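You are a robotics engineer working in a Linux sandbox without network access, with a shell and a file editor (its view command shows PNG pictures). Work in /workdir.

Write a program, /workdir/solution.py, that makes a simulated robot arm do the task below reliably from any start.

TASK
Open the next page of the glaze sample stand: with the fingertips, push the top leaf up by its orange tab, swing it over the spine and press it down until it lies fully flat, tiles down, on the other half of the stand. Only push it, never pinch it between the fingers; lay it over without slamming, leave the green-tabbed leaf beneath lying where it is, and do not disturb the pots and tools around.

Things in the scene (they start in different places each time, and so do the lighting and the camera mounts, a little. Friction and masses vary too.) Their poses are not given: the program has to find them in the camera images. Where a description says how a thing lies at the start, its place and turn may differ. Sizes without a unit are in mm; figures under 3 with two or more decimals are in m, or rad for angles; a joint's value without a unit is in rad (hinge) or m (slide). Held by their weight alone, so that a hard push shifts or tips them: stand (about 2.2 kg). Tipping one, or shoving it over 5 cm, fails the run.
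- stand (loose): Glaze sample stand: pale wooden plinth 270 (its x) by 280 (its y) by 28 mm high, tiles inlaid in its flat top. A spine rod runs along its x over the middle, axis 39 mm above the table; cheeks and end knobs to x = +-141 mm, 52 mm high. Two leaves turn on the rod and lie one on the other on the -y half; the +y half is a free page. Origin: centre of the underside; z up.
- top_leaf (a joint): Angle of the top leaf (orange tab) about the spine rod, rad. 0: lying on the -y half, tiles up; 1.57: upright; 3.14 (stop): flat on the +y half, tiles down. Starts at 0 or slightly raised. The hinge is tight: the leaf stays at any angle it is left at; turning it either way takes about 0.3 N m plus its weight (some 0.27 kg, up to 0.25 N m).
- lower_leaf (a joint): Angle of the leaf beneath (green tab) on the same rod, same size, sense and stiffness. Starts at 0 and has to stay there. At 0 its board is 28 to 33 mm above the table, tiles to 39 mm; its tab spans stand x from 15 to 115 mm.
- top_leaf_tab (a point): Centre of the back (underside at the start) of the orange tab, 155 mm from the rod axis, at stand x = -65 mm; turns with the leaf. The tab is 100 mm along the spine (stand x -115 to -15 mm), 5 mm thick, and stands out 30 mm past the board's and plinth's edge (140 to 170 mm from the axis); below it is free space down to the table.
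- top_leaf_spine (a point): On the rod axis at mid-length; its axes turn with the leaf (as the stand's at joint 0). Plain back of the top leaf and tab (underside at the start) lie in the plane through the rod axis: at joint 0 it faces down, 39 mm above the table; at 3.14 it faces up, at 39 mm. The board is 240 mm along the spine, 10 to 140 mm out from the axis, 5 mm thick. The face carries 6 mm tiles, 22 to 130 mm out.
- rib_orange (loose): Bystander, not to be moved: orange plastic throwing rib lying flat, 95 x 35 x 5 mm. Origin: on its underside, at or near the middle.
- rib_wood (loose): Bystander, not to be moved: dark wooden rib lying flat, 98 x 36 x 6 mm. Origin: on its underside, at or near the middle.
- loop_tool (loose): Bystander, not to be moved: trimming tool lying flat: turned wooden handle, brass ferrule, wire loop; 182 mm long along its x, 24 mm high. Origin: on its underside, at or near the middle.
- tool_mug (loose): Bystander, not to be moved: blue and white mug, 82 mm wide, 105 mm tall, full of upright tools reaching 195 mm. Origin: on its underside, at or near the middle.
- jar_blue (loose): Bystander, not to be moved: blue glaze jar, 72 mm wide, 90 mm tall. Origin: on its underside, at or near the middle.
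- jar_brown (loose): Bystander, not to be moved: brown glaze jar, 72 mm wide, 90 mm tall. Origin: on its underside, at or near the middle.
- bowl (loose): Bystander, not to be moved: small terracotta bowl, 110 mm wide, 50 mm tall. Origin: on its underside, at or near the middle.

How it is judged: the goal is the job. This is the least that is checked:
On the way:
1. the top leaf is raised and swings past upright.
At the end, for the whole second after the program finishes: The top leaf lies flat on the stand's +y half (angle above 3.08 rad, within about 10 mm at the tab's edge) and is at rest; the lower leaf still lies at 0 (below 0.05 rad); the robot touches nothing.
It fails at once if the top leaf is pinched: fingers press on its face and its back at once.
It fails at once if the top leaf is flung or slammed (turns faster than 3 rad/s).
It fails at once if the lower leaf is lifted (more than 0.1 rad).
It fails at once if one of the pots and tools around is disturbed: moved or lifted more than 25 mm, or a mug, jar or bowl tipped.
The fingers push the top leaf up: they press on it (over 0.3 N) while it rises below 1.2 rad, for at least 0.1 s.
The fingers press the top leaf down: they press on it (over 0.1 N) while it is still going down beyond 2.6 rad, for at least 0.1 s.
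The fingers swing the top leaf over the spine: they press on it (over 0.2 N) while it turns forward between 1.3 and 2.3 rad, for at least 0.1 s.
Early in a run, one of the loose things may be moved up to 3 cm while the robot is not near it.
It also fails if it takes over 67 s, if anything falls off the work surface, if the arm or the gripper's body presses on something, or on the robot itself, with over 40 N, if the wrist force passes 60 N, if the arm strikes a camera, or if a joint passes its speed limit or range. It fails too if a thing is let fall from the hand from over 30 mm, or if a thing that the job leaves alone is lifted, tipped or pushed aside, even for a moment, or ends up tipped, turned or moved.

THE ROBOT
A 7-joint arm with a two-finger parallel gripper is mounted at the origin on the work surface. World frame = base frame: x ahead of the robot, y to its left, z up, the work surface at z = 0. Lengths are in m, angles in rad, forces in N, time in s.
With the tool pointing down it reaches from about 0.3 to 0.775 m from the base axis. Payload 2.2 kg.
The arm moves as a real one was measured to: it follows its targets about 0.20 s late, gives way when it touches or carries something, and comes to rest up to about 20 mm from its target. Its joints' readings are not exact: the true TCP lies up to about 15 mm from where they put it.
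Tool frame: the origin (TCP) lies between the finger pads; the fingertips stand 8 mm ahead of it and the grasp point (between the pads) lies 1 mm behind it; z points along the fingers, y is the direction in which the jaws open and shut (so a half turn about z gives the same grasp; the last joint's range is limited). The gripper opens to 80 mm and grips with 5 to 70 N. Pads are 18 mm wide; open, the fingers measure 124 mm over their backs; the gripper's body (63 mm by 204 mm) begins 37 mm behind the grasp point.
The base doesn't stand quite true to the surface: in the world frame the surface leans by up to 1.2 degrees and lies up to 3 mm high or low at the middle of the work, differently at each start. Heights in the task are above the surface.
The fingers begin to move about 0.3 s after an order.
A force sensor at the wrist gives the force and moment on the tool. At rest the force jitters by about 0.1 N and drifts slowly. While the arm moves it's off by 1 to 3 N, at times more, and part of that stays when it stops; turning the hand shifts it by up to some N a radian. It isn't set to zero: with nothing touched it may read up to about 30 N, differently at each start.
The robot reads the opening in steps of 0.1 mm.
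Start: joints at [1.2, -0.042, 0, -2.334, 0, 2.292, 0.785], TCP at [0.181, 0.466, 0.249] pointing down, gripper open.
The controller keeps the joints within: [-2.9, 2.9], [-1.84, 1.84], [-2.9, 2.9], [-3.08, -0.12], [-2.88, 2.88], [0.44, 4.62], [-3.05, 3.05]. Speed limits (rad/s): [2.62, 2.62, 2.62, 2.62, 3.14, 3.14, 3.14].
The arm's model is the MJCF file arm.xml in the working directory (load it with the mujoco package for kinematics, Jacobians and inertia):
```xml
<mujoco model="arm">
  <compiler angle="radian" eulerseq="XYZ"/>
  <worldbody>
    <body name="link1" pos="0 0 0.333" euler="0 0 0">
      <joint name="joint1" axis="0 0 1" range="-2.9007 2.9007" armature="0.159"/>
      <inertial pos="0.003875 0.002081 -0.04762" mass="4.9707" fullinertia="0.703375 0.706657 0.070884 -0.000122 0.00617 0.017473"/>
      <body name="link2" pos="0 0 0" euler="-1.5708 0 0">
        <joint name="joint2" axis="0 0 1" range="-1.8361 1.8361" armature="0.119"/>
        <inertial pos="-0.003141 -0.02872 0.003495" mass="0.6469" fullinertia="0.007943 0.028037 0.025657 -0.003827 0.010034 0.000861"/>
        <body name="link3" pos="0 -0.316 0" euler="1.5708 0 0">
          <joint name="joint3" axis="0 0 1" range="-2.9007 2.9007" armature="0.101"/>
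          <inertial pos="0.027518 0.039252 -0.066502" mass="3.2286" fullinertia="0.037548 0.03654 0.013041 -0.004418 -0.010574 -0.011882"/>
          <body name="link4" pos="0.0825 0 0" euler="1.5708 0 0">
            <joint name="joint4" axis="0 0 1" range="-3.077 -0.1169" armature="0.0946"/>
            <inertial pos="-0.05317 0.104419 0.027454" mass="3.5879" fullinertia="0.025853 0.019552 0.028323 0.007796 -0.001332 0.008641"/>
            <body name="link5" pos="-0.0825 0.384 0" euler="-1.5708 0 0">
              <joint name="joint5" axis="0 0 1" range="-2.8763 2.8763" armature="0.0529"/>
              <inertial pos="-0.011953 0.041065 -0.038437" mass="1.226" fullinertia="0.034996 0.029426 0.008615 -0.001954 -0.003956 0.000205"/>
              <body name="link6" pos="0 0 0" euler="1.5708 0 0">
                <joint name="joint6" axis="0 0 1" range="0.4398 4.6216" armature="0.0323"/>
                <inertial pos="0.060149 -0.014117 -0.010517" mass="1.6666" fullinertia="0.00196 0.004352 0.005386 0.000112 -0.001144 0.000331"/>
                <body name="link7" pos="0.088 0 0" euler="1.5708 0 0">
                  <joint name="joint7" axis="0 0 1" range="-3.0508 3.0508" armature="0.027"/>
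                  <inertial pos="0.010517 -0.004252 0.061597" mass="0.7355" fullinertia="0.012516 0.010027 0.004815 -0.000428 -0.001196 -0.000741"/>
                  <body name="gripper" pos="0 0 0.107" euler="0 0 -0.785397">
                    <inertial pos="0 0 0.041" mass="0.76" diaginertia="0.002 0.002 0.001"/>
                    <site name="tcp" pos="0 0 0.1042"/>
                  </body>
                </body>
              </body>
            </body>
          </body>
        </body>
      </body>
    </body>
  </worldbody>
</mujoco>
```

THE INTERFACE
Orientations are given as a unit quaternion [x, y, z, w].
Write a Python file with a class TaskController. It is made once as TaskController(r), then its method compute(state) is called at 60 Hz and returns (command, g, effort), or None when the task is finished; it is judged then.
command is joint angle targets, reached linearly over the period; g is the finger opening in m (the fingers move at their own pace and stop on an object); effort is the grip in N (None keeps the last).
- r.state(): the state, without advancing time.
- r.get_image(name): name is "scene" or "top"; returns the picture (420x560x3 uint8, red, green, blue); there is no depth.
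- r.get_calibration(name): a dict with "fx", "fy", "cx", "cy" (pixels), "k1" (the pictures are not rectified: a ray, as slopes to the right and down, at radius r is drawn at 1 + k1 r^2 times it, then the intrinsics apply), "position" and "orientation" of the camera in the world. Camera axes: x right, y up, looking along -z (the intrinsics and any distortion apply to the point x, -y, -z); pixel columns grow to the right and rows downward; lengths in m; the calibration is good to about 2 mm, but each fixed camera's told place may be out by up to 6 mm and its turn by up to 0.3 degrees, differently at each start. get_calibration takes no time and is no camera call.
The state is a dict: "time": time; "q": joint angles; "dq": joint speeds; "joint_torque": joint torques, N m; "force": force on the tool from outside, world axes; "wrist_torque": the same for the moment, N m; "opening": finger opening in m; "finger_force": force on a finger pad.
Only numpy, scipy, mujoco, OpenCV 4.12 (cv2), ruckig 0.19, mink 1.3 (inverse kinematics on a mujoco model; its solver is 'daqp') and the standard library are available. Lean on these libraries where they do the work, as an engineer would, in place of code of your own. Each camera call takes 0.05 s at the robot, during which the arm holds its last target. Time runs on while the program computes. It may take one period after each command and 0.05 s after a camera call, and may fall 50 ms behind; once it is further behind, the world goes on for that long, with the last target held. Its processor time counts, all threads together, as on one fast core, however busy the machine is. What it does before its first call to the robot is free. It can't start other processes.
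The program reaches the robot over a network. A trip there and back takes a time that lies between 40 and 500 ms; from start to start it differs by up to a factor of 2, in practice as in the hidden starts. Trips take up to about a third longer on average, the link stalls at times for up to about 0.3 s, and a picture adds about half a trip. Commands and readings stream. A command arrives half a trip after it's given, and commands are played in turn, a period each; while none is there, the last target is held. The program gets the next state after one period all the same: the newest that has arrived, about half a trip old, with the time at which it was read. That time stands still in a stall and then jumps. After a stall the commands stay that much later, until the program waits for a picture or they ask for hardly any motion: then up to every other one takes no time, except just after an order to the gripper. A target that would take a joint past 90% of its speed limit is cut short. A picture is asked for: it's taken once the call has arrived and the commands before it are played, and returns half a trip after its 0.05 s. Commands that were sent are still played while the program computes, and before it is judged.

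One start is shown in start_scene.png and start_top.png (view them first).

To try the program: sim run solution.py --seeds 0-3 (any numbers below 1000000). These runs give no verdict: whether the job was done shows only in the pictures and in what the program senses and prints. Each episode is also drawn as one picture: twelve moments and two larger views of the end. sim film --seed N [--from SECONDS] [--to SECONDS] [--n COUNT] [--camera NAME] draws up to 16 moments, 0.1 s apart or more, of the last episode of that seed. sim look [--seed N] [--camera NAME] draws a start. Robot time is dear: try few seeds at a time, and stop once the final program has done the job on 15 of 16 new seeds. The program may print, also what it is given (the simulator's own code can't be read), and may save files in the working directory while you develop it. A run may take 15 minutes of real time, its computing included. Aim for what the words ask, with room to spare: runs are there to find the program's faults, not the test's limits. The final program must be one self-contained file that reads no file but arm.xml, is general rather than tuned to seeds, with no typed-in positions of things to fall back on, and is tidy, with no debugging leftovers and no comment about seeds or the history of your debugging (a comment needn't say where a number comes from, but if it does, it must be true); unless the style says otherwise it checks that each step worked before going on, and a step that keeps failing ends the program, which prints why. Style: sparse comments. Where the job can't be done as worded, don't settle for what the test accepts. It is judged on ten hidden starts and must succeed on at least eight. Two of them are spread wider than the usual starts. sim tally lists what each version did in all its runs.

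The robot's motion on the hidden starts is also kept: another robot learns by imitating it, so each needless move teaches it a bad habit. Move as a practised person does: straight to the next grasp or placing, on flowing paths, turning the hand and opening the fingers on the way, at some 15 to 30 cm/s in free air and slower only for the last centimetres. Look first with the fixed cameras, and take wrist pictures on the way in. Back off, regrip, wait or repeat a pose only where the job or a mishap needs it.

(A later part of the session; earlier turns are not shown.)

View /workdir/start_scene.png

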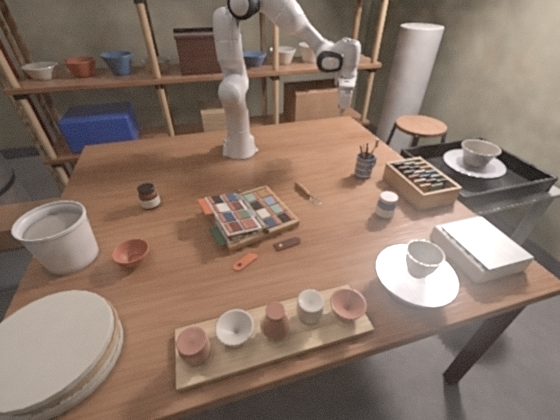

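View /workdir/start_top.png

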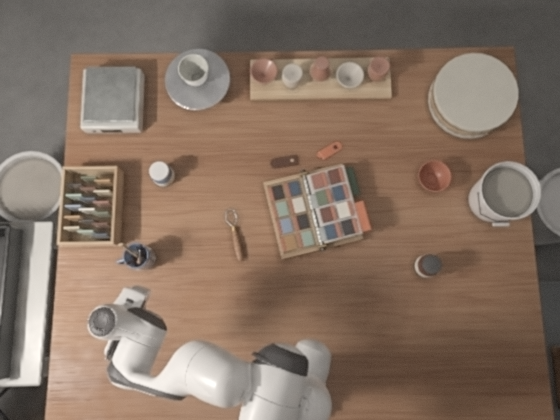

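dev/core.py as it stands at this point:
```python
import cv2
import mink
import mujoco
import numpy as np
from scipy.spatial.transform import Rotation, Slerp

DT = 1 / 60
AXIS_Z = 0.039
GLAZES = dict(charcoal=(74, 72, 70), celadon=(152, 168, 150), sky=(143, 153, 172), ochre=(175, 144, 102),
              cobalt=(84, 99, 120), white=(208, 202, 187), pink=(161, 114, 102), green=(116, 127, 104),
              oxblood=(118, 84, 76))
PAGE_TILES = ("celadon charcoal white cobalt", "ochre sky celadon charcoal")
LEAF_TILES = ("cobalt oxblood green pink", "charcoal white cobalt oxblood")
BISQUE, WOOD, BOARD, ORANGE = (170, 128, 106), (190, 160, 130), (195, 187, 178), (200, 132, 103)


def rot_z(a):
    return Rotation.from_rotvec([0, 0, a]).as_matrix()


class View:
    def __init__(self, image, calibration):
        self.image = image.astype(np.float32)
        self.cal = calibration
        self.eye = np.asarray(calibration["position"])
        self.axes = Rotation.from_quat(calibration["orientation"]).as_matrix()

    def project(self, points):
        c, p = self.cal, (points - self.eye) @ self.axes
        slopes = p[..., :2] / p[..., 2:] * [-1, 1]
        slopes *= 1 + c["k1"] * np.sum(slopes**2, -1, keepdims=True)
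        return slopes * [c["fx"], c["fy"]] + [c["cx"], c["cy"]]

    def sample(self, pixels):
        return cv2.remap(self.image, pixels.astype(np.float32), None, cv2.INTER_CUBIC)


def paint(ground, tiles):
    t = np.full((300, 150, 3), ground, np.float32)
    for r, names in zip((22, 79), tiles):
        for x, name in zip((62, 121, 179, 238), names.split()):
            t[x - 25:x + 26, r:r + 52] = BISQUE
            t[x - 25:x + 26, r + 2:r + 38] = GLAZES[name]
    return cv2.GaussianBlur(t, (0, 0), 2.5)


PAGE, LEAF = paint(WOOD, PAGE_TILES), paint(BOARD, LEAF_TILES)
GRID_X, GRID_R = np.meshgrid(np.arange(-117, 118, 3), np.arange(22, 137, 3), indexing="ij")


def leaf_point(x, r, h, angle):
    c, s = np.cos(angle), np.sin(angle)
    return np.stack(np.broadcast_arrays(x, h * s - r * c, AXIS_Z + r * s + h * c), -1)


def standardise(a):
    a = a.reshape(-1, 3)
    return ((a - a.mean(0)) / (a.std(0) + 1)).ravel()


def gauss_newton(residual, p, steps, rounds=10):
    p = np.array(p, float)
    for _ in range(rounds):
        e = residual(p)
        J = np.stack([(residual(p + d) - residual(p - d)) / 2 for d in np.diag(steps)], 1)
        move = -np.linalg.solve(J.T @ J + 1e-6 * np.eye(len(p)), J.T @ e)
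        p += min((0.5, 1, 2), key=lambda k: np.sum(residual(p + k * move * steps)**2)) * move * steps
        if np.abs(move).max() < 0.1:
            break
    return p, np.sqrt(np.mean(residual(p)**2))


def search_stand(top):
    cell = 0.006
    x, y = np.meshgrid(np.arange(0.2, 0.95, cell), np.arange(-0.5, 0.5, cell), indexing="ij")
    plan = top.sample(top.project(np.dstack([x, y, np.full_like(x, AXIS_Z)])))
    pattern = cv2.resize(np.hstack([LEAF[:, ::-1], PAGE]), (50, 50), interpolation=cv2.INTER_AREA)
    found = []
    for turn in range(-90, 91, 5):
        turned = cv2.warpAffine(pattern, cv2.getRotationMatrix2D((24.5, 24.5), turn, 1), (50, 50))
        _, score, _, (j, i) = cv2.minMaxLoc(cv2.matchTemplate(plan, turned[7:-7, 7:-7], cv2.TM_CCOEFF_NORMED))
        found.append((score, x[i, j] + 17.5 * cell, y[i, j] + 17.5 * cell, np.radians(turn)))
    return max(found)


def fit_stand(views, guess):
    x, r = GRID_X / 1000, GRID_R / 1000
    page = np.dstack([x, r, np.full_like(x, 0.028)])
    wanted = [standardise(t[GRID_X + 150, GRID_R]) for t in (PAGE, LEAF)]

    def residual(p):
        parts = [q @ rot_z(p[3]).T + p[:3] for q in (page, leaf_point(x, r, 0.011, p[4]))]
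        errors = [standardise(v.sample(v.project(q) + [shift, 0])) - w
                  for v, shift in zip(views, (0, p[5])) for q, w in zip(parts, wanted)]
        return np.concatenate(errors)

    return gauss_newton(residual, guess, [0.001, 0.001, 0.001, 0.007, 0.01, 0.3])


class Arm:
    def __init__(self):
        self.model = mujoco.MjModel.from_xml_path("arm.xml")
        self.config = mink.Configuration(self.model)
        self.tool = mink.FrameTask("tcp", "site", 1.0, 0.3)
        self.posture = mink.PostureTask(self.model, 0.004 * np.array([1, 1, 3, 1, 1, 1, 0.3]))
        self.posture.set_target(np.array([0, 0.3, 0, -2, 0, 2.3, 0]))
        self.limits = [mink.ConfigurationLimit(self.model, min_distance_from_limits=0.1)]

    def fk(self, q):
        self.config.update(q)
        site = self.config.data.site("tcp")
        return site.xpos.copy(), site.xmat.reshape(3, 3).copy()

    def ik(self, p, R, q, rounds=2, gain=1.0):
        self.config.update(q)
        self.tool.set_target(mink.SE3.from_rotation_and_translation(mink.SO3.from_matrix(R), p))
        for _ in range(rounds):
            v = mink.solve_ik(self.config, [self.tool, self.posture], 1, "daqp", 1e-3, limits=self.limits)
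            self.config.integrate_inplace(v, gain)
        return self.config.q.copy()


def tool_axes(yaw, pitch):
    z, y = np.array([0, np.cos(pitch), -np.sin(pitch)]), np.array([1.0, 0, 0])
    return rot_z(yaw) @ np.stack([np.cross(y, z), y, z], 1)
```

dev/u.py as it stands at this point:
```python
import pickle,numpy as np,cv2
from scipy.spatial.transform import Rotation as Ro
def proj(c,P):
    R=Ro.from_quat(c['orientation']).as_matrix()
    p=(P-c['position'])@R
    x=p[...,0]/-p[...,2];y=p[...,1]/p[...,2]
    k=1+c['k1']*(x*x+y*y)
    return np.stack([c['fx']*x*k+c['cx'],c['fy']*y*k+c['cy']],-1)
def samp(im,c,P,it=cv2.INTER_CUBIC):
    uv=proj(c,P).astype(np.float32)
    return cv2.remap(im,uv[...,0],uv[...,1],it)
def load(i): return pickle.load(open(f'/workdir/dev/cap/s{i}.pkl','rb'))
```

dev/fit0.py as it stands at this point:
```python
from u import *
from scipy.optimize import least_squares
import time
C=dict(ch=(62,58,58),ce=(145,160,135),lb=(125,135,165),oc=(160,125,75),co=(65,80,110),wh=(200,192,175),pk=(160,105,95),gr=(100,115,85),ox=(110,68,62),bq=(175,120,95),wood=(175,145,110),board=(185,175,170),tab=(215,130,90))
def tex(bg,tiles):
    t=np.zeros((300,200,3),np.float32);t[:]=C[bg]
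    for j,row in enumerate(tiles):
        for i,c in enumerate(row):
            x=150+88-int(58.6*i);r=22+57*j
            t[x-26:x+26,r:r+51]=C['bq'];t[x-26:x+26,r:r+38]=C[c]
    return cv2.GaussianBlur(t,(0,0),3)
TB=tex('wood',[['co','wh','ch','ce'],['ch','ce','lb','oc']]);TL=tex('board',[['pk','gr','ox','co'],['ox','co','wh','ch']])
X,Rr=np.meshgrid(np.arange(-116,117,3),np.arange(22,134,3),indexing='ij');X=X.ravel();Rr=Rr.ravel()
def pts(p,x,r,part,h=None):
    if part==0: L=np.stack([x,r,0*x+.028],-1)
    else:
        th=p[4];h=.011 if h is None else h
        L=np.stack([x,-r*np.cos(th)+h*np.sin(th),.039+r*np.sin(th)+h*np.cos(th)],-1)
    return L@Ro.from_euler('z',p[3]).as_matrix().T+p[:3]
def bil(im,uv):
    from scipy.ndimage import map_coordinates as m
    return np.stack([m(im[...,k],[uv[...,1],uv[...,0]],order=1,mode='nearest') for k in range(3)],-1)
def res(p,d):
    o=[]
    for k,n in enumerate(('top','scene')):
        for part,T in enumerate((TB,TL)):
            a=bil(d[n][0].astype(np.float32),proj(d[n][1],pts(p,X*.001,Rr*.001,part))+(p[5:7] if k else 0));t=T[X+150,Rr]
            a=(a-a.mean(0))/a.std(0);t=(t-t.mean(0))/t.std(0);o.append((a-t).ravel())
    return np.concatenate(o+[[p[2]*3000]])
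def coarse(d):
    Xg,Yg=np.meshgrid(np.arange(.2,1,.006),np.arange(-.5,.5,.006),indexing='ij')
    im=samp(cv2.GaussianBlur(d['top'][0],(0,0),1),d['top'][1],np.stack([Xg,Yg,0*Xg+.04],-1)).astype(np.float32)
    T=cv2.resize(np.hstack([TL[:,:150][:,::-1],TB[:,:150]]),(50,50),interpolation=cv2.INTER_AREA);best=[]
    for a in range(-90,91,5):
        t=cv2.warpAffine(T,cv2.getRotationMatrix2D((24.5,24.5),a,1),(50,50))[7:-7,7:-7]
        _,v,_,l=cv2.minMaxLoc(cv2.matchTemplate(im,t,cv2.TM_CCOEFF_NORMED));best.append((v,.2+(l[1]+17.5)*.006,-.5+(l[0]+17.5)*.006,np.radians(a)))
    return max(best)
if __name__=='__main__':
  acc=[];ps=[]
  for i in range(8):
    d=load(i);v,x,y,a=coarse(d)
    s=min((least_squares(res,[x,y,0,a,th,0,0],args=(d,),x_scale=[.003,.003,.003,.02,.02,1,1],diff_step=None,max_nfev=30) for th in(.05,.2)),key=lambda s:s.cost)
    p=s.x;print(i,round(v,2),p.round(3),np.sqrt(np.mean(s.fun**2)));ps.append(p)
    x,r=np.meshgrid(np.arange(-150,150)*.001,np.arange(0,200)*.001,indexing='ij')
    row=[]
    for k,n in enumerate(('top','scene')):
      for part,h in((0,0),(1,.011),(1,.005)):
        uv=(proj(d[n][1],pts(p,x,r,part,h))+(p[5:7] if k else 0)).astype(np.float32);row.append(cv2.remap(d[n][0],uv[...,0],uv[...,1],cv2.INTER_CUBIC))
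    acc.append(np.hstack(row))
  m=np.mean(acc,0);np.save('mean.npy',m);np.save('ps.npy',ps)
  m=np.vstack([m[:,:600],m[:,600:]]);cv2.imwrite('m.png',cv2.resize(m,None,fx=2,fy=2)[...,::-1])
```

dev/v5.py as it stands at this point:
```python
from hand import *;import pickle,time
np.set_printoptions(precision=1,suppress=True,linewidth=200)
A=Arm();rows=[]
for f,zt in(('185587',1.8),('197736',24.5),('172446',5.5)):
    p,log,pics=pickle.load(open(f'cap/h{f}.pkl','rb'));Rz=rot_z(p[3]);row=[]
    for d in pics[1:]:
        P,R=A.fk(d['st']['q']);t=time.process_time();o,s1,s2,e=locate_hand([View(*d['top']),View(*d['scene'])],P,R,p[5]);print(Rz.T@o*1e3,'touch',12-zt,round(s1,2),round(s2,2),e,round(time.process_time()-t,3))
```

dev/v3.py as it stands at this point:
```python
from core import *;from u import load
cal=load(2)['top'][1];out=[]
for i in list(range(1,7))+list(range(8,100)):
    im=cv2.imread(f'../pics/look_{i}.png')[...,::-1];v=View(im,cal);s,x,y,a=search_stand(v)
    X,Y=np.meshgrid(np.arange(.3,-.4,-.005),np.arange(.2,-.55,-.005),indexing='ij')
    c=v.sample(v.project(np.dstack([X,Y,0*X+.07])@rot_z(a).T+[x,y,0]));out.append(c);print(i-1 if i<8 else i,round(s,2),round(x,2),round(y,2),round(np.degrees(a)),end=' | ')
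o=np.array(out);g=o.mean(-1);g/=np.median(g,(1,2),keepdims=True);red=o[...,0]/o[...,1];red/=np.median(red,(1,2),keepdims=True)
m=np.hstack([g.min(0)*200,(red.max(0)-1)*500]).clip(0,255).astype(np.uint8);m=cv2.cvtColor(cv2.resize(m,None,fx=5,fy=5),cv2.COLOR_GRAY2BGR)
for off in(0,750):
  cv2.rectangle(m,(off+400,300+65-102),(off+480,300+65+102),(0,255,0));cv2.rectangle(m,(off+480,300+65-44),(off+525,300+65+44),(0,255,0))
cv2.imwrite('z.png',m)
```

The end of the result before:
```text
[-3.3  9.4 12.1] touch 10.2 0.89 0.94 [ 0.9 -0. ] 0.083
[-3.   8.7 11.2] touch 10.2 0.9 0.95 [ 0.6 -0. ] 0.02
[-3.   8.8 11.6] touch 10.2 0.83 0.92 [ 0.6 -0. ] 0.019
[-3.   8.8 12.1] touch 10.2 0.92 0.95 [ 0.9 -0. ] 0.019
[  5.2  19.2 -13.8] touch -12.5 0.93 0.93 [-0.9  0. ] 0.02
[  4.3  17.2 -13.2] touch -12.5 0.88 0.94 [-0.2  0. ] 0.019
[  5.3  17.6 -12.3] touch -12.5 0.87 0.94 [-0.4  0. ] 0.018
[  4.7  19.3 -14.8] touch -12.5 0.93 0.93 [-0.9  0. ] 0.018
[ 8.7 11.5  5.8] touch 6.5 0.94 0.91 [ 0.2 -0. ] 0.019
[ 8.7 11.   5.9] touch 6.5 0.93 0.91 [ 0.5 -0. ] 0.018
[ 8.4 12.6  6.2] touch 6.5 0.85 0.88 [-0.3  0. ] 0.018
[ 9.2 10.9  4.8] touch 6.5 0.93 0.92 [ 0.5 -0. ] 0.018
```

```bash
cd /workdir; cat > solution.py <<'E'
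"""Turn the top leaf of the glaze sample stand over with the closed fingertips.

Both fixed cameras locate the stand and, once it is beside the tab, the hand, so that camera and
joint errors cancel. One stroke then scoops under the tab, swings over and presses the leaf flat.
"""
from collections import deque
from itertools import product

import cv2
import mink
import mujoco
import numpy as np
from scipy.interpolate import CubicSpline, PchipInterpolator
from scipy.ndimage import gaussian_filter1d
from scipy.spatial.transform import Rotation

DT = 1 / 60
ATTEMPTS = 3

AXIS_Z = 0.039
PAGE_Z = 0.028
TAB_X = -0.065
PUSH_RADIUS = 0.152
LOW_LEAF = 0.6
FLAT = 3.08
PRESS_PITCH = np.radians(65)
FREE_SPEED, SWING_SPEED, SCOOP_SPEED, PRESS_SPEED = 0.28, 0.18, 0.055, 0.035

GLAZES = dict(charcoal=(75, 72, 71), celadon=(153, 166, 153), sky=(145, 155, 167),
              ochre=(171, 139, 106), cobalt=(87, 100, 113), white=(201, 194, 182),
              pink=(155, 114, 102), green=(116, 124, 106), oxblood=(118, 86, 76))
BISQUE, WOOD, BOARD = (165, 125, 107), (190, 158, 132), (195, 186, 178)


class Mishap(Exception):
    """A step did not work."""


def mirrored(*points):
    return np.array([(x * i, y * j, z) for x, y, z in points for i in (1, -1) for j in (1, -1)])


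# Hand shapes in the tool frame. Paths are laid out for NOSE, the fingertips' leading corner.
NOSE = np.array([0.009, -0.014, 0.008])
FINGERS = mirrored((0.009, 0.014, 0.008), (0.010, 0.026, -0.034))
BODY = mirrored((0.017, 0.096, -0.039), (0.019, 0.101, -0.048), (0.019, 0.099, -0.1), (0.029, 0.03, -0.1))
WRIST = mirrored((0.044, 0.018, -0.108), (0.018, 0.044, -0.108), (0.044, 0.018, -0.2), (0.018, 0.044, -0.2))


def rot_z(angle):
    return Rotation.from_rotvec([0, 0, angle]).as_matrix()


def tool_axes(heading, pitch):
    """Jaw axis level at `heading`, fingers pointing to its left and `pitch` below the horizontal."""
    c, s = np.cos(pitch), np.sin(pitch)
    return rot_z(heading) @ np.array([[0, 1, 0], [s, 0, c], [c, 0, -s]])


def leaf_point(x, r, h, angle):
    """Stand coordinates of the point `r` out from the rod and `h` above the leaf's back."""
    c, s = np.cos(angle), np.sin(angle)
    return np.stack(np.broadcast_arrays(x, h * s - r * c, AXIS_Z + r * s + h * c), -1)


class Stand:
    def __init__(self, params):
        self.params = np.array(params, float)
        self.origin, self.yaw, self.leaf = self.params[:3], params[3], params[4]
        self.scene_slip = params[5]  # sideways disagreement of the two cameras, in scene pixels
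        self.axes = rot_z(self.yaw)

    def to_world(self, points):
        return points @ self.axes.T + self.origin

    def from_world(self, points):
        return (points - self.origin) @ self.axes


# ---------------------------------------------------------------- vision

class View:
    def __init__(self, robot, name):
        self.image = robot.get_image(name).astype(np.float32)
        self.cal = robot.get_calibration(name)
        self.eye = np.asarray(self.cal["position"])
        self.axes = Rotation.from_quat(self.cal["orientation"]).as_matrix()

    def project(self, points):
        c, p = self.cal, (points - self.eye) @ self.axes
        slopes = p[..., :2] / p[..., 2:] * [-1, 1]
        slopes *= 1 + c["k1"] * np.sum(slopes**2, -1, keepdims=True)
        return slopes * [c["fx"], c["fy"]] + [c["cx"], c["cy"]]

    def sample(self, pixels):
        return cv2.remap(self.image, pixels.astype(np.float32), None, cv2.INTER_CUBIC)

    def colours(self, points):
        return self.sample(self.project(points))

    def sees(self, points, balls):
        """Which points are not hidden behind the balls that stand in for the arm."""
        rays = points - self.eye
        length = np.linalg.norm(rays, axis=-1, keepdims=True)
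        centres = balls[:, :3] - self.eye
        along = np.minimum(rays / length @ centres.T, length)
        return np.all(np.sum(centres**2, 1) - 2 * along * (rays / length @ centres.T) + along**2
                      > balls[:, 3]**2, -1)


def paint(ground, *columns):
    """Texture of one tiled half at 1 mm a cell; rows run along the spine, columns away from it."""
    texture = np.full((300, 150, 3), ground, np.float32)
    for r, names in zip((22, 79), columns):
        for x, name in zip((62, 121, 179, 238), names.split()):
            texture[x - 25:x + 26, r:r + 52] = BISQUE
            texture[x - 25:x + 26, r + 2:r + 38] = GLAZES[name]
    return cv2.GaussianBlur(texture, (0, 0), 2.5)


PAGE = paint(WOOD, "celadon charcoal white cobalt", "ochre sky celadon charcoal")
LEAF = paint(BOARD, "cobalt oxblood green pink", "charcoal white cobalt oxblood")


def standardise(colours):
    return ((colours - colours.mean(0)) / (colours.std(0) + 1)).ravel()


def search_stand(top):
    cell = 0.006
    x, y = np.meshgrid(np.arange(0.2, 0.95, cell), np.arange(-0.5, 0.5, cell), indexing="ij")
    plan = top.colours(np.dstack([x, y, np.full_like(x, AXIS_Z)]))
    pattern = cv2.resize(np.hstack([LEAF[:, ::-1], PAGE]), (50, 50), interpolation=cv2.INTER_AREA)
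    found = []
    for turn in range(-90, 91, 6):
        turned = cv2.warpAffine(pattern, cv2.getRotationMatrix2D((24.5, 24.5), turn, 1), (50, 50))
        _, score, _, (j, i) = cv2.minMaxLoc(cv2.matchTemplate(plan, turned[7:-7, 7:-7], cv2.TM_CCOEFF_NORMED))
        found.append((score, x[i, j] + 17.5 * cell, y[i, j] + 17.5 * cell, np.radians(turn)))
    return max(found)[1:]


def fit_stand(views, guess, balls):
    """Align the tile textures with both pictures. Returns the stand and the remaining mismatch."""
    rows, columns = np.meshgrid(np.arange(34, 267, 4), np.arange(22, 137, 3), indexing="ij")
    x, r = (rows - 150) / 1000, columns / 1000
    page = np.dstack([x, r, np.full_like(x, PAGE_Z)])

    def halves(stand):
        return stand.to_world(page), stand.to_world(leaf_point(x, r, 0.011, stand.leaf))

    parts = []
    for (k, view), (half, texture) in product(enumerate(views), enumerate((PAGE, LEAF))):
        seen = view.sees(halves(guess)[half], balls)
        if seen.mean() > 0.25:
            parts.append((k, half, seen, standardise(texture[rows, columns][seen])))
    if len(parts) < 3:
        return guess, np.inf

    def residual(params):
        stand = Stand(params)
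        points = halves(stand)
        return np.concatenate([
            standardise(views[k].sample(views[k].project(points[half]) + [k * stand.scene_slip, 0])[seen]) - wanted
            for k, half, seen, wanted in parts])

    unit = np.array([0.001, 0.001, 0.001, 0.007, 0.01, 0.3])

    def jacobian(step):
        return np.stack([(residual(guess.params + (step + d) * unit)
                          - residual(guess.params + (step - d) * unit)) / 2 for d in np.eye(6)], 1)

    fit = least_squares(lambda step: residual(guess.params + step * unit), np.zeros(6), jacobian,
                        method="lm", ftol=1e-3, max_nfev=15)
    return Stand(guess.params + fit.x * unit), np.sqrt(np.mean(fit.fun**2))


def locate_stand(views, balls, last=None):
    if last is not None:
        stand, mismatch = fit_stand(views, last, balls)
        if mismatch < 0.6:
            return stand
    x, y, yaw = search_stand(views[0])
    for leaf in (0.1, 0.25, 0.0, 0.45):
        stand, mismatch = fit_stand(views, Stand([x, y, 0, yaw, leaf, 0]), balls)
        if mismatch < 0.7:
            return stand
    raise Mishap("the stand is not to be seen")


def tab_angle(views, stand):
    """The leaf angle, anywhere in its range, at which the orange tab stands out best."""
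    angles = np.arange(-0.1, np.pi + 0.2, 0.01)
    dx, dr = (a.ravel() for a in np.meshgrid(np.arange(-62, 63, 4) / 1000, np.arange(-22, 23, 4) / 1000))
    inside = (np.abs(dx) < 0.05) & (np.abs(dr) < 0.015)
    points = stand.to_world(leaf_point(TAB_X + dx, 0.155 + dr, 0.002, angles[:, None]))
    score = 0
    for k, view in enumerate(views):
        colour = view.sample(view.project(points) + [k * stand.scene_slip, 0])
        orange = colour[..., 0] - colour[..., 1]
        score = score + orange[:, inside].mean(1) - orange[:, ~inside].mean(1)
    return angles[np.argmax(score)]


def find_pots(top, stand):
    """Points on the bowl's rim and the brown jar's lid on the tab's side, in stand coordinates."""
    x, y = np.meshgrid(np.arange(-0.35, 0.15, 0.005), np.arange(-0.45, -0.19, 0.005))
    found = []
    for height, is_pot in ((0.05, lambda red, light: red > 1.14),
                           (0.09, lambda red, light: (red < 0.9) & (light < 0.85))):
        points = np.dstack([x, y, np.full_like(x, height)])
        colour = np.maximum(top.colours(stand.to_world(points)), 1)
        red, light = colour[..., 0] / colour[..., 1], colour.sum(-1)
        mask = np.uint8(is_pot(red / np.median(red), light / np.median(light)))
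        mask = cv2.morphologyEx(mask, cv2.MORPH_OPEN, cv2.getStructuringElement(cv2.MORPH_ELLIPSE, (8, 8)))
        found.append(points[cv2.dilate(mask, np.ones((3, 3))) > 0])
    return np.vstack(found)


def spot_fingers(top, p, R):
    """Shift of the two white fingers in the top picture, within the plane of their upper side."""
    pattern = np.full((44, 72), 0.25, np.float32)
    for side in (1, -1):
        outline = np.array([(9, 0), (14, 0), (16, 16), (26, 38), (14, 38), (7, 20)]) * [side, 1] + [35.5, 10]
        cv2.fillPoly(pattern, [np.int32(outline * 16)], 1, shift=4)
    pattern[10:32, 29:43] = 0.1
    z, y = np.meshgrid(np.arange(65, -70, -1) / 1000, np.arange(-70, 71) / 1000, indexing="ij")
    blue = top.colours(p + np.dstack([np.full_like(z, NOSE[0]), y, z]) @ R.T)[..., 2]
    match = cv2.matchTemplate(blue, cv2.GaussianBlur(pattern, (0, 0), 2), cv2.TM_CCOEFF_NORMED)
    _, score, _, (j, i) = cv2.minMaxLoc(match)
    return score, R @ [0, y[i, j] + 0.0355, z[i, j] - 0.0095 - NOSE[2]]


def spot_outline(scene, p, R):
    """Pixel shift of the grey hand's outline against the brown table in the scene picture."""
    zoom, half, play = 4, 160, 32
    centre = scene.project(p - 0.05 * R[:, 2])
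    span = np.arange(-half - play, half + play + 1) / zoom
    colour = np.maximum(scene.sample(np.dstack(np.meshgrid(span, span)) + centre), 0) + 4
    greyness = np.clip(colour[..., 2] / colour[..., 0], 0.6, 0.95)

    def draw(*solids):
        shape = np.zeros((2 * half + 1, 2 * half + 1), np.float32)
        for solid in solids:
            corners = (scene.project(p + solid @ R.T) - centre) * zoom + half
            cv2.fillConvexPoly(shape, cv2.convexHull(np.int32(corners * 16)), 1, shift=4)
        return shape

    front = cv2.dilate(draw(FINGERS, np.maximum(BODY, [-1, -1, -0.075])), np.ones((25, 25)))
    shape = cv2.GaussianBlur(draw(FINGERS, BODY, WRIST), (0, 0), 3)
    _, score, _, at = cv2.minMaxLoc(cv2.matchTemplate(greyness, shape, cv2.TM_CCOEFF_NORMED, mask=front))
    return score, (np.array(at) - play) / zoom


def locate_hand(views, stand, p, R):
    """Where the cameras see the TCP, less where the joint readings put it."""
    top, scene = views
    finger_score, shift = spot_fingers(top, p, R)
    ray = p + shift - top.eye
    ray /= ray[2]
    seen = p + shift - ray * shift[2]
    outline_score, pixels = spot_outline(scene, seen, R)
    pixels -= [stand.scene_slip, 0]
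    along = (scene.project(seen + 0.01 * ray) - scene.project(seen)) / 0.01
    rise = along @ pixels / (along @ along)
    if finger_score < 0.65 or outline_score < 0.65 or np.linalg.norm(pixels - rise * along) > 2.5:
        raise Mishap("the cameras do not agree on where the hand is")
    return seen + rise * ray - p


# ---------------------------------------------------------------- motion

class Arm:
    """Follows tool poses, making up for the joints' unequal lag, friction and bias."""
    LEAD = np.array([0, 0.07, 0, 0.075, 0.015, 0.05, 0.02])
    FRICTION = np.array([0.008, 0.018, 0.007, 0.02, 0.017, 0.024, 0.017])
    BIAS = np.array([-0.009, -0.01, 0.01, 0.003, 0, 0, 0])
    WEIGHT = np.array([1, 1, 1, 1, 0.4, 0.4, 0.1])

    def __init__(self):
        model = mujoco.MjModel.from_xml_path("arm.xml")
        self.config = mink.Configuration(model)
        self.tool = mink.FrameTask("tcp", "site", 1.0, 0.3)
        self.elbow = mink.PostureTask(model, [0, 0, 0.02, 0, 0, 0, 0], gain=0.05)
        self.elbow.set_target(np.zeros(7))
        self.limits = [mink.ConfigurationLimit(model, min_distance_from_limits=0.1)]
        self.drag, self.integral, self.error = np.zeros((3, 7))
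        self.read_at = None

    def start(self, q):
        self.trail = deque([np.array(q)] * 45, maxlen=45)

    def fk(self, q):
        self.config.update(q)
        site = self.config.data.site("tcp")
        return site.xpos.copy(), site.xmat.reshape(3, 3).copy()

    def balls(self, q):
        """Centres and radii of balls that cover the arm."""
        p, R = self.fk(q)
        joints = [self.config.data.body(f"link{i}").xpos for i in (2, 3, 4, 5, 7)] + [p - 0.12 * R[:, 2]]
        links = np.vstack([np.linspace(a, b, 6) for a, b in zip(joints, joints[1:])])
        hand = p + np.linspace([0, -0.08, -0.06], [0, 0.08, -0.06], 5) @ R.T
        return np.vstack([np.insert(links, 3, 0.1, 1), np.insert(hand, 3, 0.05, 1)])

    def command(self, p, R, state):
        self.config.update(self.trail[-1])
        self.tool.set_target(mink.SE3.from_rotation_and_translation(mink.SO3.from_matrix(R), p))
        step = mink.solve_ik(self.config, [self.tool, self.elbow], 1, "daqp", 1e-4, limits=self.limits)
        step /= max(1, np.abs(step).max() / (1.8 * DT))
        self.trail.append(self.trail[-1] + step)
        self.drag = np.clip(self.drag + step / 0.003, -1, 1)
        if state["time"] != self.read_at:
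            # Compared with the nearest recent target, so that a late link is not taken for an error.
            errors = np.array(self.trail)[:-8] - state["q"]
            self.error = np.clip(errors[np.argmin(np.sum((errors * self.WEIGHT)**2, 1))], -0.03, 0.03)
            self.integral = np.clip(self.integral + 2.0 * DT * self.error, -0.03, 0.03)
            self.read_at = state["time"]
        return (self.trail[-1] + self.LEAD * step / DT + self.FRICTION * self.drag + self.BIAS
                + 0.6 * self.error + self.integral)


def sample_path(waypoints):
    """Rows of (x, y, z, skew, pitch), one a period, through rows of (x, y, z, skew, pitch, speed)."""
    w = np.array(waypoints)
    knots = np.r_[0, np.cumsum(np.linalg.norm(np.diff(w[:, :3], axis=0), axis=1) + 1e-4)]
    s = np.linspace(0, knots[-1], 600)
    ramp = np.sqrt(2 * 0.6 * (np.minimum(s, s[-1] - s) + 2e-4))
    speed = np.minimum(np.sqrt(np.interp(s, knots, w[:, 5]**2)), ramp)
    t = np.r_[0, np.cumsum(np.diff(s) / speed[1:])]
    s = gaussian_filter1d(np.interp(np.arange(-4 * DT, t[-1] + 6 * DT, DT), t, s), 2.5, mode="nearest")
    return np.hstack([CubicSpline(knots, w[:, :3], bc_type="natural")(s), PchipInterpolator(knots, w[:, 3:5])(s)])


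class Stroke:
    """Nose waypoints, in stand coordinates, for one way of holding the hand to the tab."""

    def __init__(self, skew, pitch):
        self.skew, self.pitch = skew, pitch
        self.x = TAB_X + NOSE[1] - 0.019 * min(1, skew / 0.5)

    def at(self, r, h, angle, speed):
        point = leaf_point(self.x, r, h, angle)
        point[2] = max(point[2], 2 * NOSE[0] * np.cos(self.pitch) + 0.007)
        return [*point, np.interp(angle, [0.7, 2.4], [self.skew, 0]),
                np.interp(angle, [1.0, 2.9], [self.pitch, PRESS_PITCH]), speed]

    def hover(self, leaf):
        if leaf > LOW_LEAF:
            return self.at(0.2, -0.05, leaf, 0.15)
        return [self.x, -0.203, 0.085 + 0.15 * np.clip(leaf, 0, 0.25), self.skew, self.pitch, 0.15]

    def entry(self, leaf):
        return self.at(0.168, -0.028, leaf, SCOOP_SPEED)

    def swing(self, leaf):
        first = min(max(leaf, 0) + 0.02, 2.75)
        angles = np.linspace(first, 2.92, 2 + int((2.92 - first) / 0.2))
        speeds = np.interp(np.minimum(angles - first, 1.4 * (2.92 - angles)), [0, 0.55], [0.07, SWING_SPEED])
        radii = np.interp(angles, [0.3, 1.2], [PUSH_RADIUS, PUSH_RADIUS - 0.004])
        arc = [self.at(r, 0, a, v) for r, a, v in zip(radii, angles, speeds)]
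        press = [self.at(radii[-1], h, np.pi, PRESS_SPEED) for h in (-0.02, 0, 0.025)]
        return [self.entry(leaf), self.at(PUSH_RADIUS + 0.001, -0.019, first - 0.02, SCOOP_SPEED), *arc, *press]


def pot_clearance(pots, waypoint):
    R = tool_axes(-waypoint[3], waypoint[4])
    p = (pots - waypoint[:3]) @ R + NOSE
    body = np.linalg.norm(np.maximum(np.abs(p - [0, 0, -0.071]) - [0.032, 0.102, 0.033], 0), axis=1)
    wrist = np.linalg.norm(np.maximum(np.abs(p - [0, 0.02, -0.2]) - [0, 0.02, 0.096], 0), axis=1) - 0.045
    return np.min(np.minimum(body, wrist), initial=1)


def choose_stroke(stand, pots):
    """Prefer a flat hand square to the tab; give that up for reach, sight of the fingers or a pot."""
    def cost(stroke):
        hover = stroke.hover(stand.leaf)
        nose = stand.to_world(np.array(hover[:3]))
        wrist = nose + tool_axes(stand.yaw - stroke.skew, stroke.pitch) @ ([0, 0, -0.211] - NOSE)
        stretch = np.linalg.norm(wrist - [0, 0, 0.333]) - 0.76
        twist = stand.yaw - stroke.skew - np.arctan2(nose[1], nose[0]) - 0.45
        clearance = min(pot_clearance(pots, w) for w in (hover, stroke.entry(stand.leaf)))
        return (stroke.skew + 3 * stroke.pitch + 40 * max(stretch, 0) + 2 * max(twist, 0)
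                + 60 * max(0.02 - clearance, 0))

    return min((Stroke(*np.radians(a)) for a in product(range(0, 46, 5), (44, 48, 52, 56))), key=cost)


# ---------------------------------------------------------------- task

class TaskController:
    def __init__(self, r):
        self.robot, self.arm = r, Arm()
        self.offset = np.zeros(3)
        self.stand = None
        self.steps = self.run()

    def compute(self, state):
        self.state = state
        try:
            return next(self.steps), 0.0, 20.0
        except StopIteration:
            return None
        except Mishap as why:
            print(f"Giving up: {why}.")
            return None

    def look(self):
        views = [View(self.robot, name) for name in ("top", "scene")]
        self.state = self.robot.state()
        return views

    def waypoint(self, q, speed=FREE_SPEED):
        p, R = self.arm.fk(q)
        heading = np.arctan2(R[1, 1], R[0, 1])
        pitch = np.arctan2(-R[2, 2], R[2, 0])
        return [*self.stand.from_world(p + self.offset + R @ NOSE), self.stand.yaw - heading, pitch, speed]

    def follow(self, waypoints):
        for *nose, skew, pitch in sample_path([self.waypoint(self.arm.trail[-1]), *waypoints]):
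            R = tool_axes(self.stand.yaw - skew, pitch)
            self.target = self.stand.to_world(np.array(nose)) - self.offset - R @ NOSE, R
            yield self.arm.command(*self.target, self.state)

    def move(self, waypoints):
        yield from self.follow(waypoints)
        for tick in range(90):
            if tick > 6 and np.abs(self.state["dq"] * Arm.WEIGHT).max() < 0.02:
                return
            yield self.arm.command(*self.target, self.state)

    def approach(self, stroke, leaf):
        """Go to the hover pose, in an arc over the spine if that lies between."""
        here, hover = np.array(self.waypoint(self.arm.trail[-1])), np.array(stroke.hover(leaf))
        via = []
        if here[1] > 0 > hover[1] or np.linalg.norm(hover[:3] - here[:3]) > 0.25:
            for share, height in ((0.35, 0.26), (0.8, 0.24)):
                point = here + share * (hover - here)
                world = self.stand.to_world(point[:3])
                world[:2] *= max(1, 0.42 / np.hypot(*world[:2]))
                via.append([*self.stand.from_world(world)[:2], height, *point[3:5], FREE_SPEED])
        yield from self.move([*via, hover])

    def take_fix(self):
        views = self.look()
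        self.stand = locate_stand(views, self.arm.balls(self.state["q"]), self.stand)
        self.offset = locate_hand(views, self.stand, *self.arm.fk(self.state["q"]))

    def turn(self, stroke, leaf):
        """Scoop, swing and press, checking by feel that the leaf comes along and meets its stop."""
        rest = self.state["force"]
        recent, lifting, before_stop = deque(maxlen=4), [], deque(maxlen=12)
        for command in self.follow(stroke.swing(leaf)):
            yield command
            recent.append((self.state["force"] - rest) @ self.stand.axes)
            force = np.mean(recent, 0)
            _, y, z = self.waypoint(self.state["q"])[:3]
            angle = np.arctan2(-y, AXIS_Z - z) * -1 % (2 * np.pi) * -1 + 1.5 * np.pi
            angle = np.pi / 2 + np.arctan2(y, z - AXIS_Z)
            if angle < 2.95 or not before_stop:
                before_stop.append(force[2])
                if np.linalg.norm(force) > 15:
                    raise Mishap("the hand met something in its way")
            else:
                pressing = force[2] - np.mean(before_stop)
                if pressing > 12 or (pressing > 5 and np.abs(self.state["dq"][[1, 3]]).max() < 0.03):
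                    return
            if leaf < LOW_LEAF and np.hypot(y, z - AXIS_Z) < 0.165:
                if leaf + 0.1 < angle < leaf + 0.5:
                    lifting.append(-force[1] * np.sin(angle) - force[2] * np.cos(angle))
                elif angle > leaf + 0.5 and lifting and np.mean(lifting) < 0.7:
                    raise Mishap("the fingers do not feel the leaf")
        raise Mishap("the leaf did not come down on the stand")

    def back_off(self):
        x, y, z, skew, pitch, _ = self.waypoint(self.state["q"])
        angle = np.pi / 2 + np.arctan2(y, z - AXIS_Z)
        if angle > 2.6:
            away = [[x, y - 0.003, z + 0.03], [x, y - 0.035, z + 0.11]]
        else:
            away = [leaf_point(x, max(0.21, np.hypot(y, z - AXIS_Z)), 0, max(angle - 0.1, -0.03))]
        yield from self.move([[*point, skew, pitch, 0.2] for point in away])

    def run(self):
        self.arm.start(self.state["q"])
        views = self.look()
        self.stand = locate_stand(views, self.arm.balls(self.state["q"]))
        stroke = choose_stroke(self.stand, find_pots(views[0], self.stand))
        leaf = self.stand.leaf
        for _ in range(ATTEMPTS):
            try:
                yield from self.approach(stroke, leaf)
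                if leaf < LOW_LEAF:
                    self.take_fix()
                    leaf = self.stand.leaf
                yield from self.turn(stroke, leaf)
                trouble = None
            except Mishap as why:
                trouble = why
            yield from self.back_off()
            leaf = tab_angle(self.look(), self.stand)
            if trouble is None and leaf > FLAT:
                print(f"The leaf lies flat (seen at {leaf:.2f} rad).")
                return
            print(f"Not done: {trouble or 'the leaf is not flat'} (leaf seen at {leaf:.2f} rad).")
        raise Mishap(f"{ATTEMPTS} attempts failed")
E
python - <<'E'
s=open('solution.py').read()
s=s.replace("            angle = np.arctan2(-y, AXIS_Z - z) * -1 % (2 * np.pi) * -1 + 1.5 * np.pi\n","")
s=s.replace("from scipy.spatial","from scipy.optimize import least_squares\nfrom scipy.spatial")
open('solution.py','w').write(s)
E
cat > dev/off.py <<'E'
import sys;sys.path.insert(0,'/workdir')
from solution import *;import pickle,time
np.set_printoptions(precision=3,suppress=True,linewidth=200)
class Fake:
    def __init__(s,d):s.d=d
    def get_image(s,n):return s.d[n][0]
    def get_calibration(s,n):return s.d[n][1]
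def views(d):return [View(Fake(d),n) for n in('top','scene')]
A=Arm()
if __name__=='__main__':
  for i in range(8):
    d=pickle.load(open(f'cap/s{i}.pkl','rb'));t=time.process_time();V=views(d);s=locate_stand(V,A.balls(d['st']['q']));t1=time.process_time();p=find_pots(V[0],s);k=choose_stroke(s,p)
    print(i,s.params,round(t1-t,2),round(time.process_time()-t1,2),len(p),np.degrees([k.skew,k.pitch]),round(tab_angle(V,s),2))
  for f in('185587','197736','172446'):
    p,log,pics=pickle.load(open(f'cap/h{f}.pkl','rb'));d=pics[1];V=views(d)
    for dp in(0,.025):
      t=time.process_time();s=locate_stand(V,A.balls(d['st']['q']),Stand(p+[dp,0,0,0,0,0]));print(s.params,locate_hand(V,s,*A.fk(d['st']['q'])),time.process_time()-t)
  cal=pickle.load(open('cap/s2.pkl','rb'))['top'][1];ims=[]
  for i in range(8,100):
    d={'top':(cv2.imread(f'../pics/look_{i}.png')[...,::-1],cal)};v=View(Fake(d),'top');x,y,a=search_stand(v);s=Stand([x,y,0,a,0,0]);p=find_pots(v,s);k=choose_stroke(s,p)
    c=pot_clearance(p,k.entry(0));c0=pot_clearance(p,Stroke(0,.77).entry(0))
    if k.skew>.2 or k.pitch>.8 or c0<.03:print(i,s.params[[0,1,3]],np.degrees([k.skew,k.pitch]),round(c0,3),round(c,3))
    im=d['top'][0].copy()
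    for u in v.project(s.to_world(p)).round().astype(int): im[u[1],u[0]]=(0,255,0)
    ims.append(im[130:330,300:500])
  ims+=[ims[0]*0]*8
  cv2.imwrite('m.png',np.vstack([np.hstack(ims[i:i+10]) for i in range(0,100,10)])[...,::-1])
E
cd dev; python off.py
```

View /workdir/dev/m.png

```text
0 [ 0.574 -0.05   0.011 -0.543  0.135 -0.791] 0.25 0.02 0 [ 0. 44.] 0.18
1 [ 0.531  0.    -0.012  0.283  0.028 -2.655] 0.56 0.02 276 [15. 44.] 0.05
2 [ 0.633 -0.033  0.002 -0.045  0.093  0.307] 0.42 0.02 327 [ 0. 44.] 0.11
3 [ 0.57  -0.1   -0.006  0.213  0.009  1.546] 0.49 0.02 241 [20. 44.] 0.02
4 [ 0.576 -0.049  0.002 -0.292  0.115  0.25 ] 0.41 0.02 96 [ 0. 44.] 0.15
5 [ 0.635  0.013 -0.005 -0.429 -0.017 -0.562] 0.47 0.01 0 [ 0. 44.] 0.02
6 [ 0.635 -0.034 -0.003 -0.306  0.185  0.809] 0.42 0.02 72 [ 0. 44.] 0.22
7 [0.486 0.02  0.003 0.016 0.027 0.976] 0.4 0.01 0 [ 0. 44.] 0.05
[ 0.574 -0.05   0.011 -0.543  0.133 -0.804] [0.002 0.01  0.012] 0.3185536659999997
[ 0.574 -0.05   0.011 -0.543  0.133 -0.809] [0.002 0.01  0.012] 0.5337207770000001
[ 0.531  0.    -0.012  0.283  0.028 -2.656] [-0.     0.02  -0.014] 0.24014579700000027
[ 0.531  0.    -0.012  0.283  0.027 -2.662] [-0.     0.02  -0.014] 0.5647622720000003
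[ 0.633 -0.033  0.002 -0.046  0.092  0.326] [0.009 0.011 0.006] 0.40129559000000015
[ 0.633 -0.033  0.002 -0.046  0.092  0.325] [0.009 0.011 0.006] 0.6059189470000002
9 [ 0.521 -0.047  0.209] [15. 44.] 0.088 0.096
30 [0.473 0.079 0.524] [20. 44.] 1.0 1.0
37 [ 0.575 -0.101  0.209] [20. 44.] 0.027 0.02
43 [ 0.509 -0.071  0.105] [15. 44.] 0.115 0.111
44 [ 0.521 -0.119  0.524] [15. 56.] 0.004 0.018
50 [0.539 0.055 0.628] [25. 44.] 0.129 0.109
53 [0.527 0.103 0.524] [15. 44.] 1.0 1.0
54 [ 0.485 -0.029  0.314] [20. 44.] 0.114 0.082
60 [0.533 0.043 0.419] [15. 44.] 1.0 1.0
71 [ 0.635 -0.077  0.314] [30. 44.] 0.075 0.038
73 [0.635 0.007 0.733] [45. 56.] 0.164 0.159
81 [0.647 0.055 0.419] [20. 44.] 0.147 0.096
83 [ 0.425 -0.131 -0.105] [45. 44.] -0.037 -0.019
84 [0.629 0.199 0.628] [20. 44.] 1.0 1.0
92 [ 0.659 -0.131  0.209] [35. 48.] -0.004 0.0
97 [0.479 0.031 0.628] [30. 44.] 1.0 1.0
```

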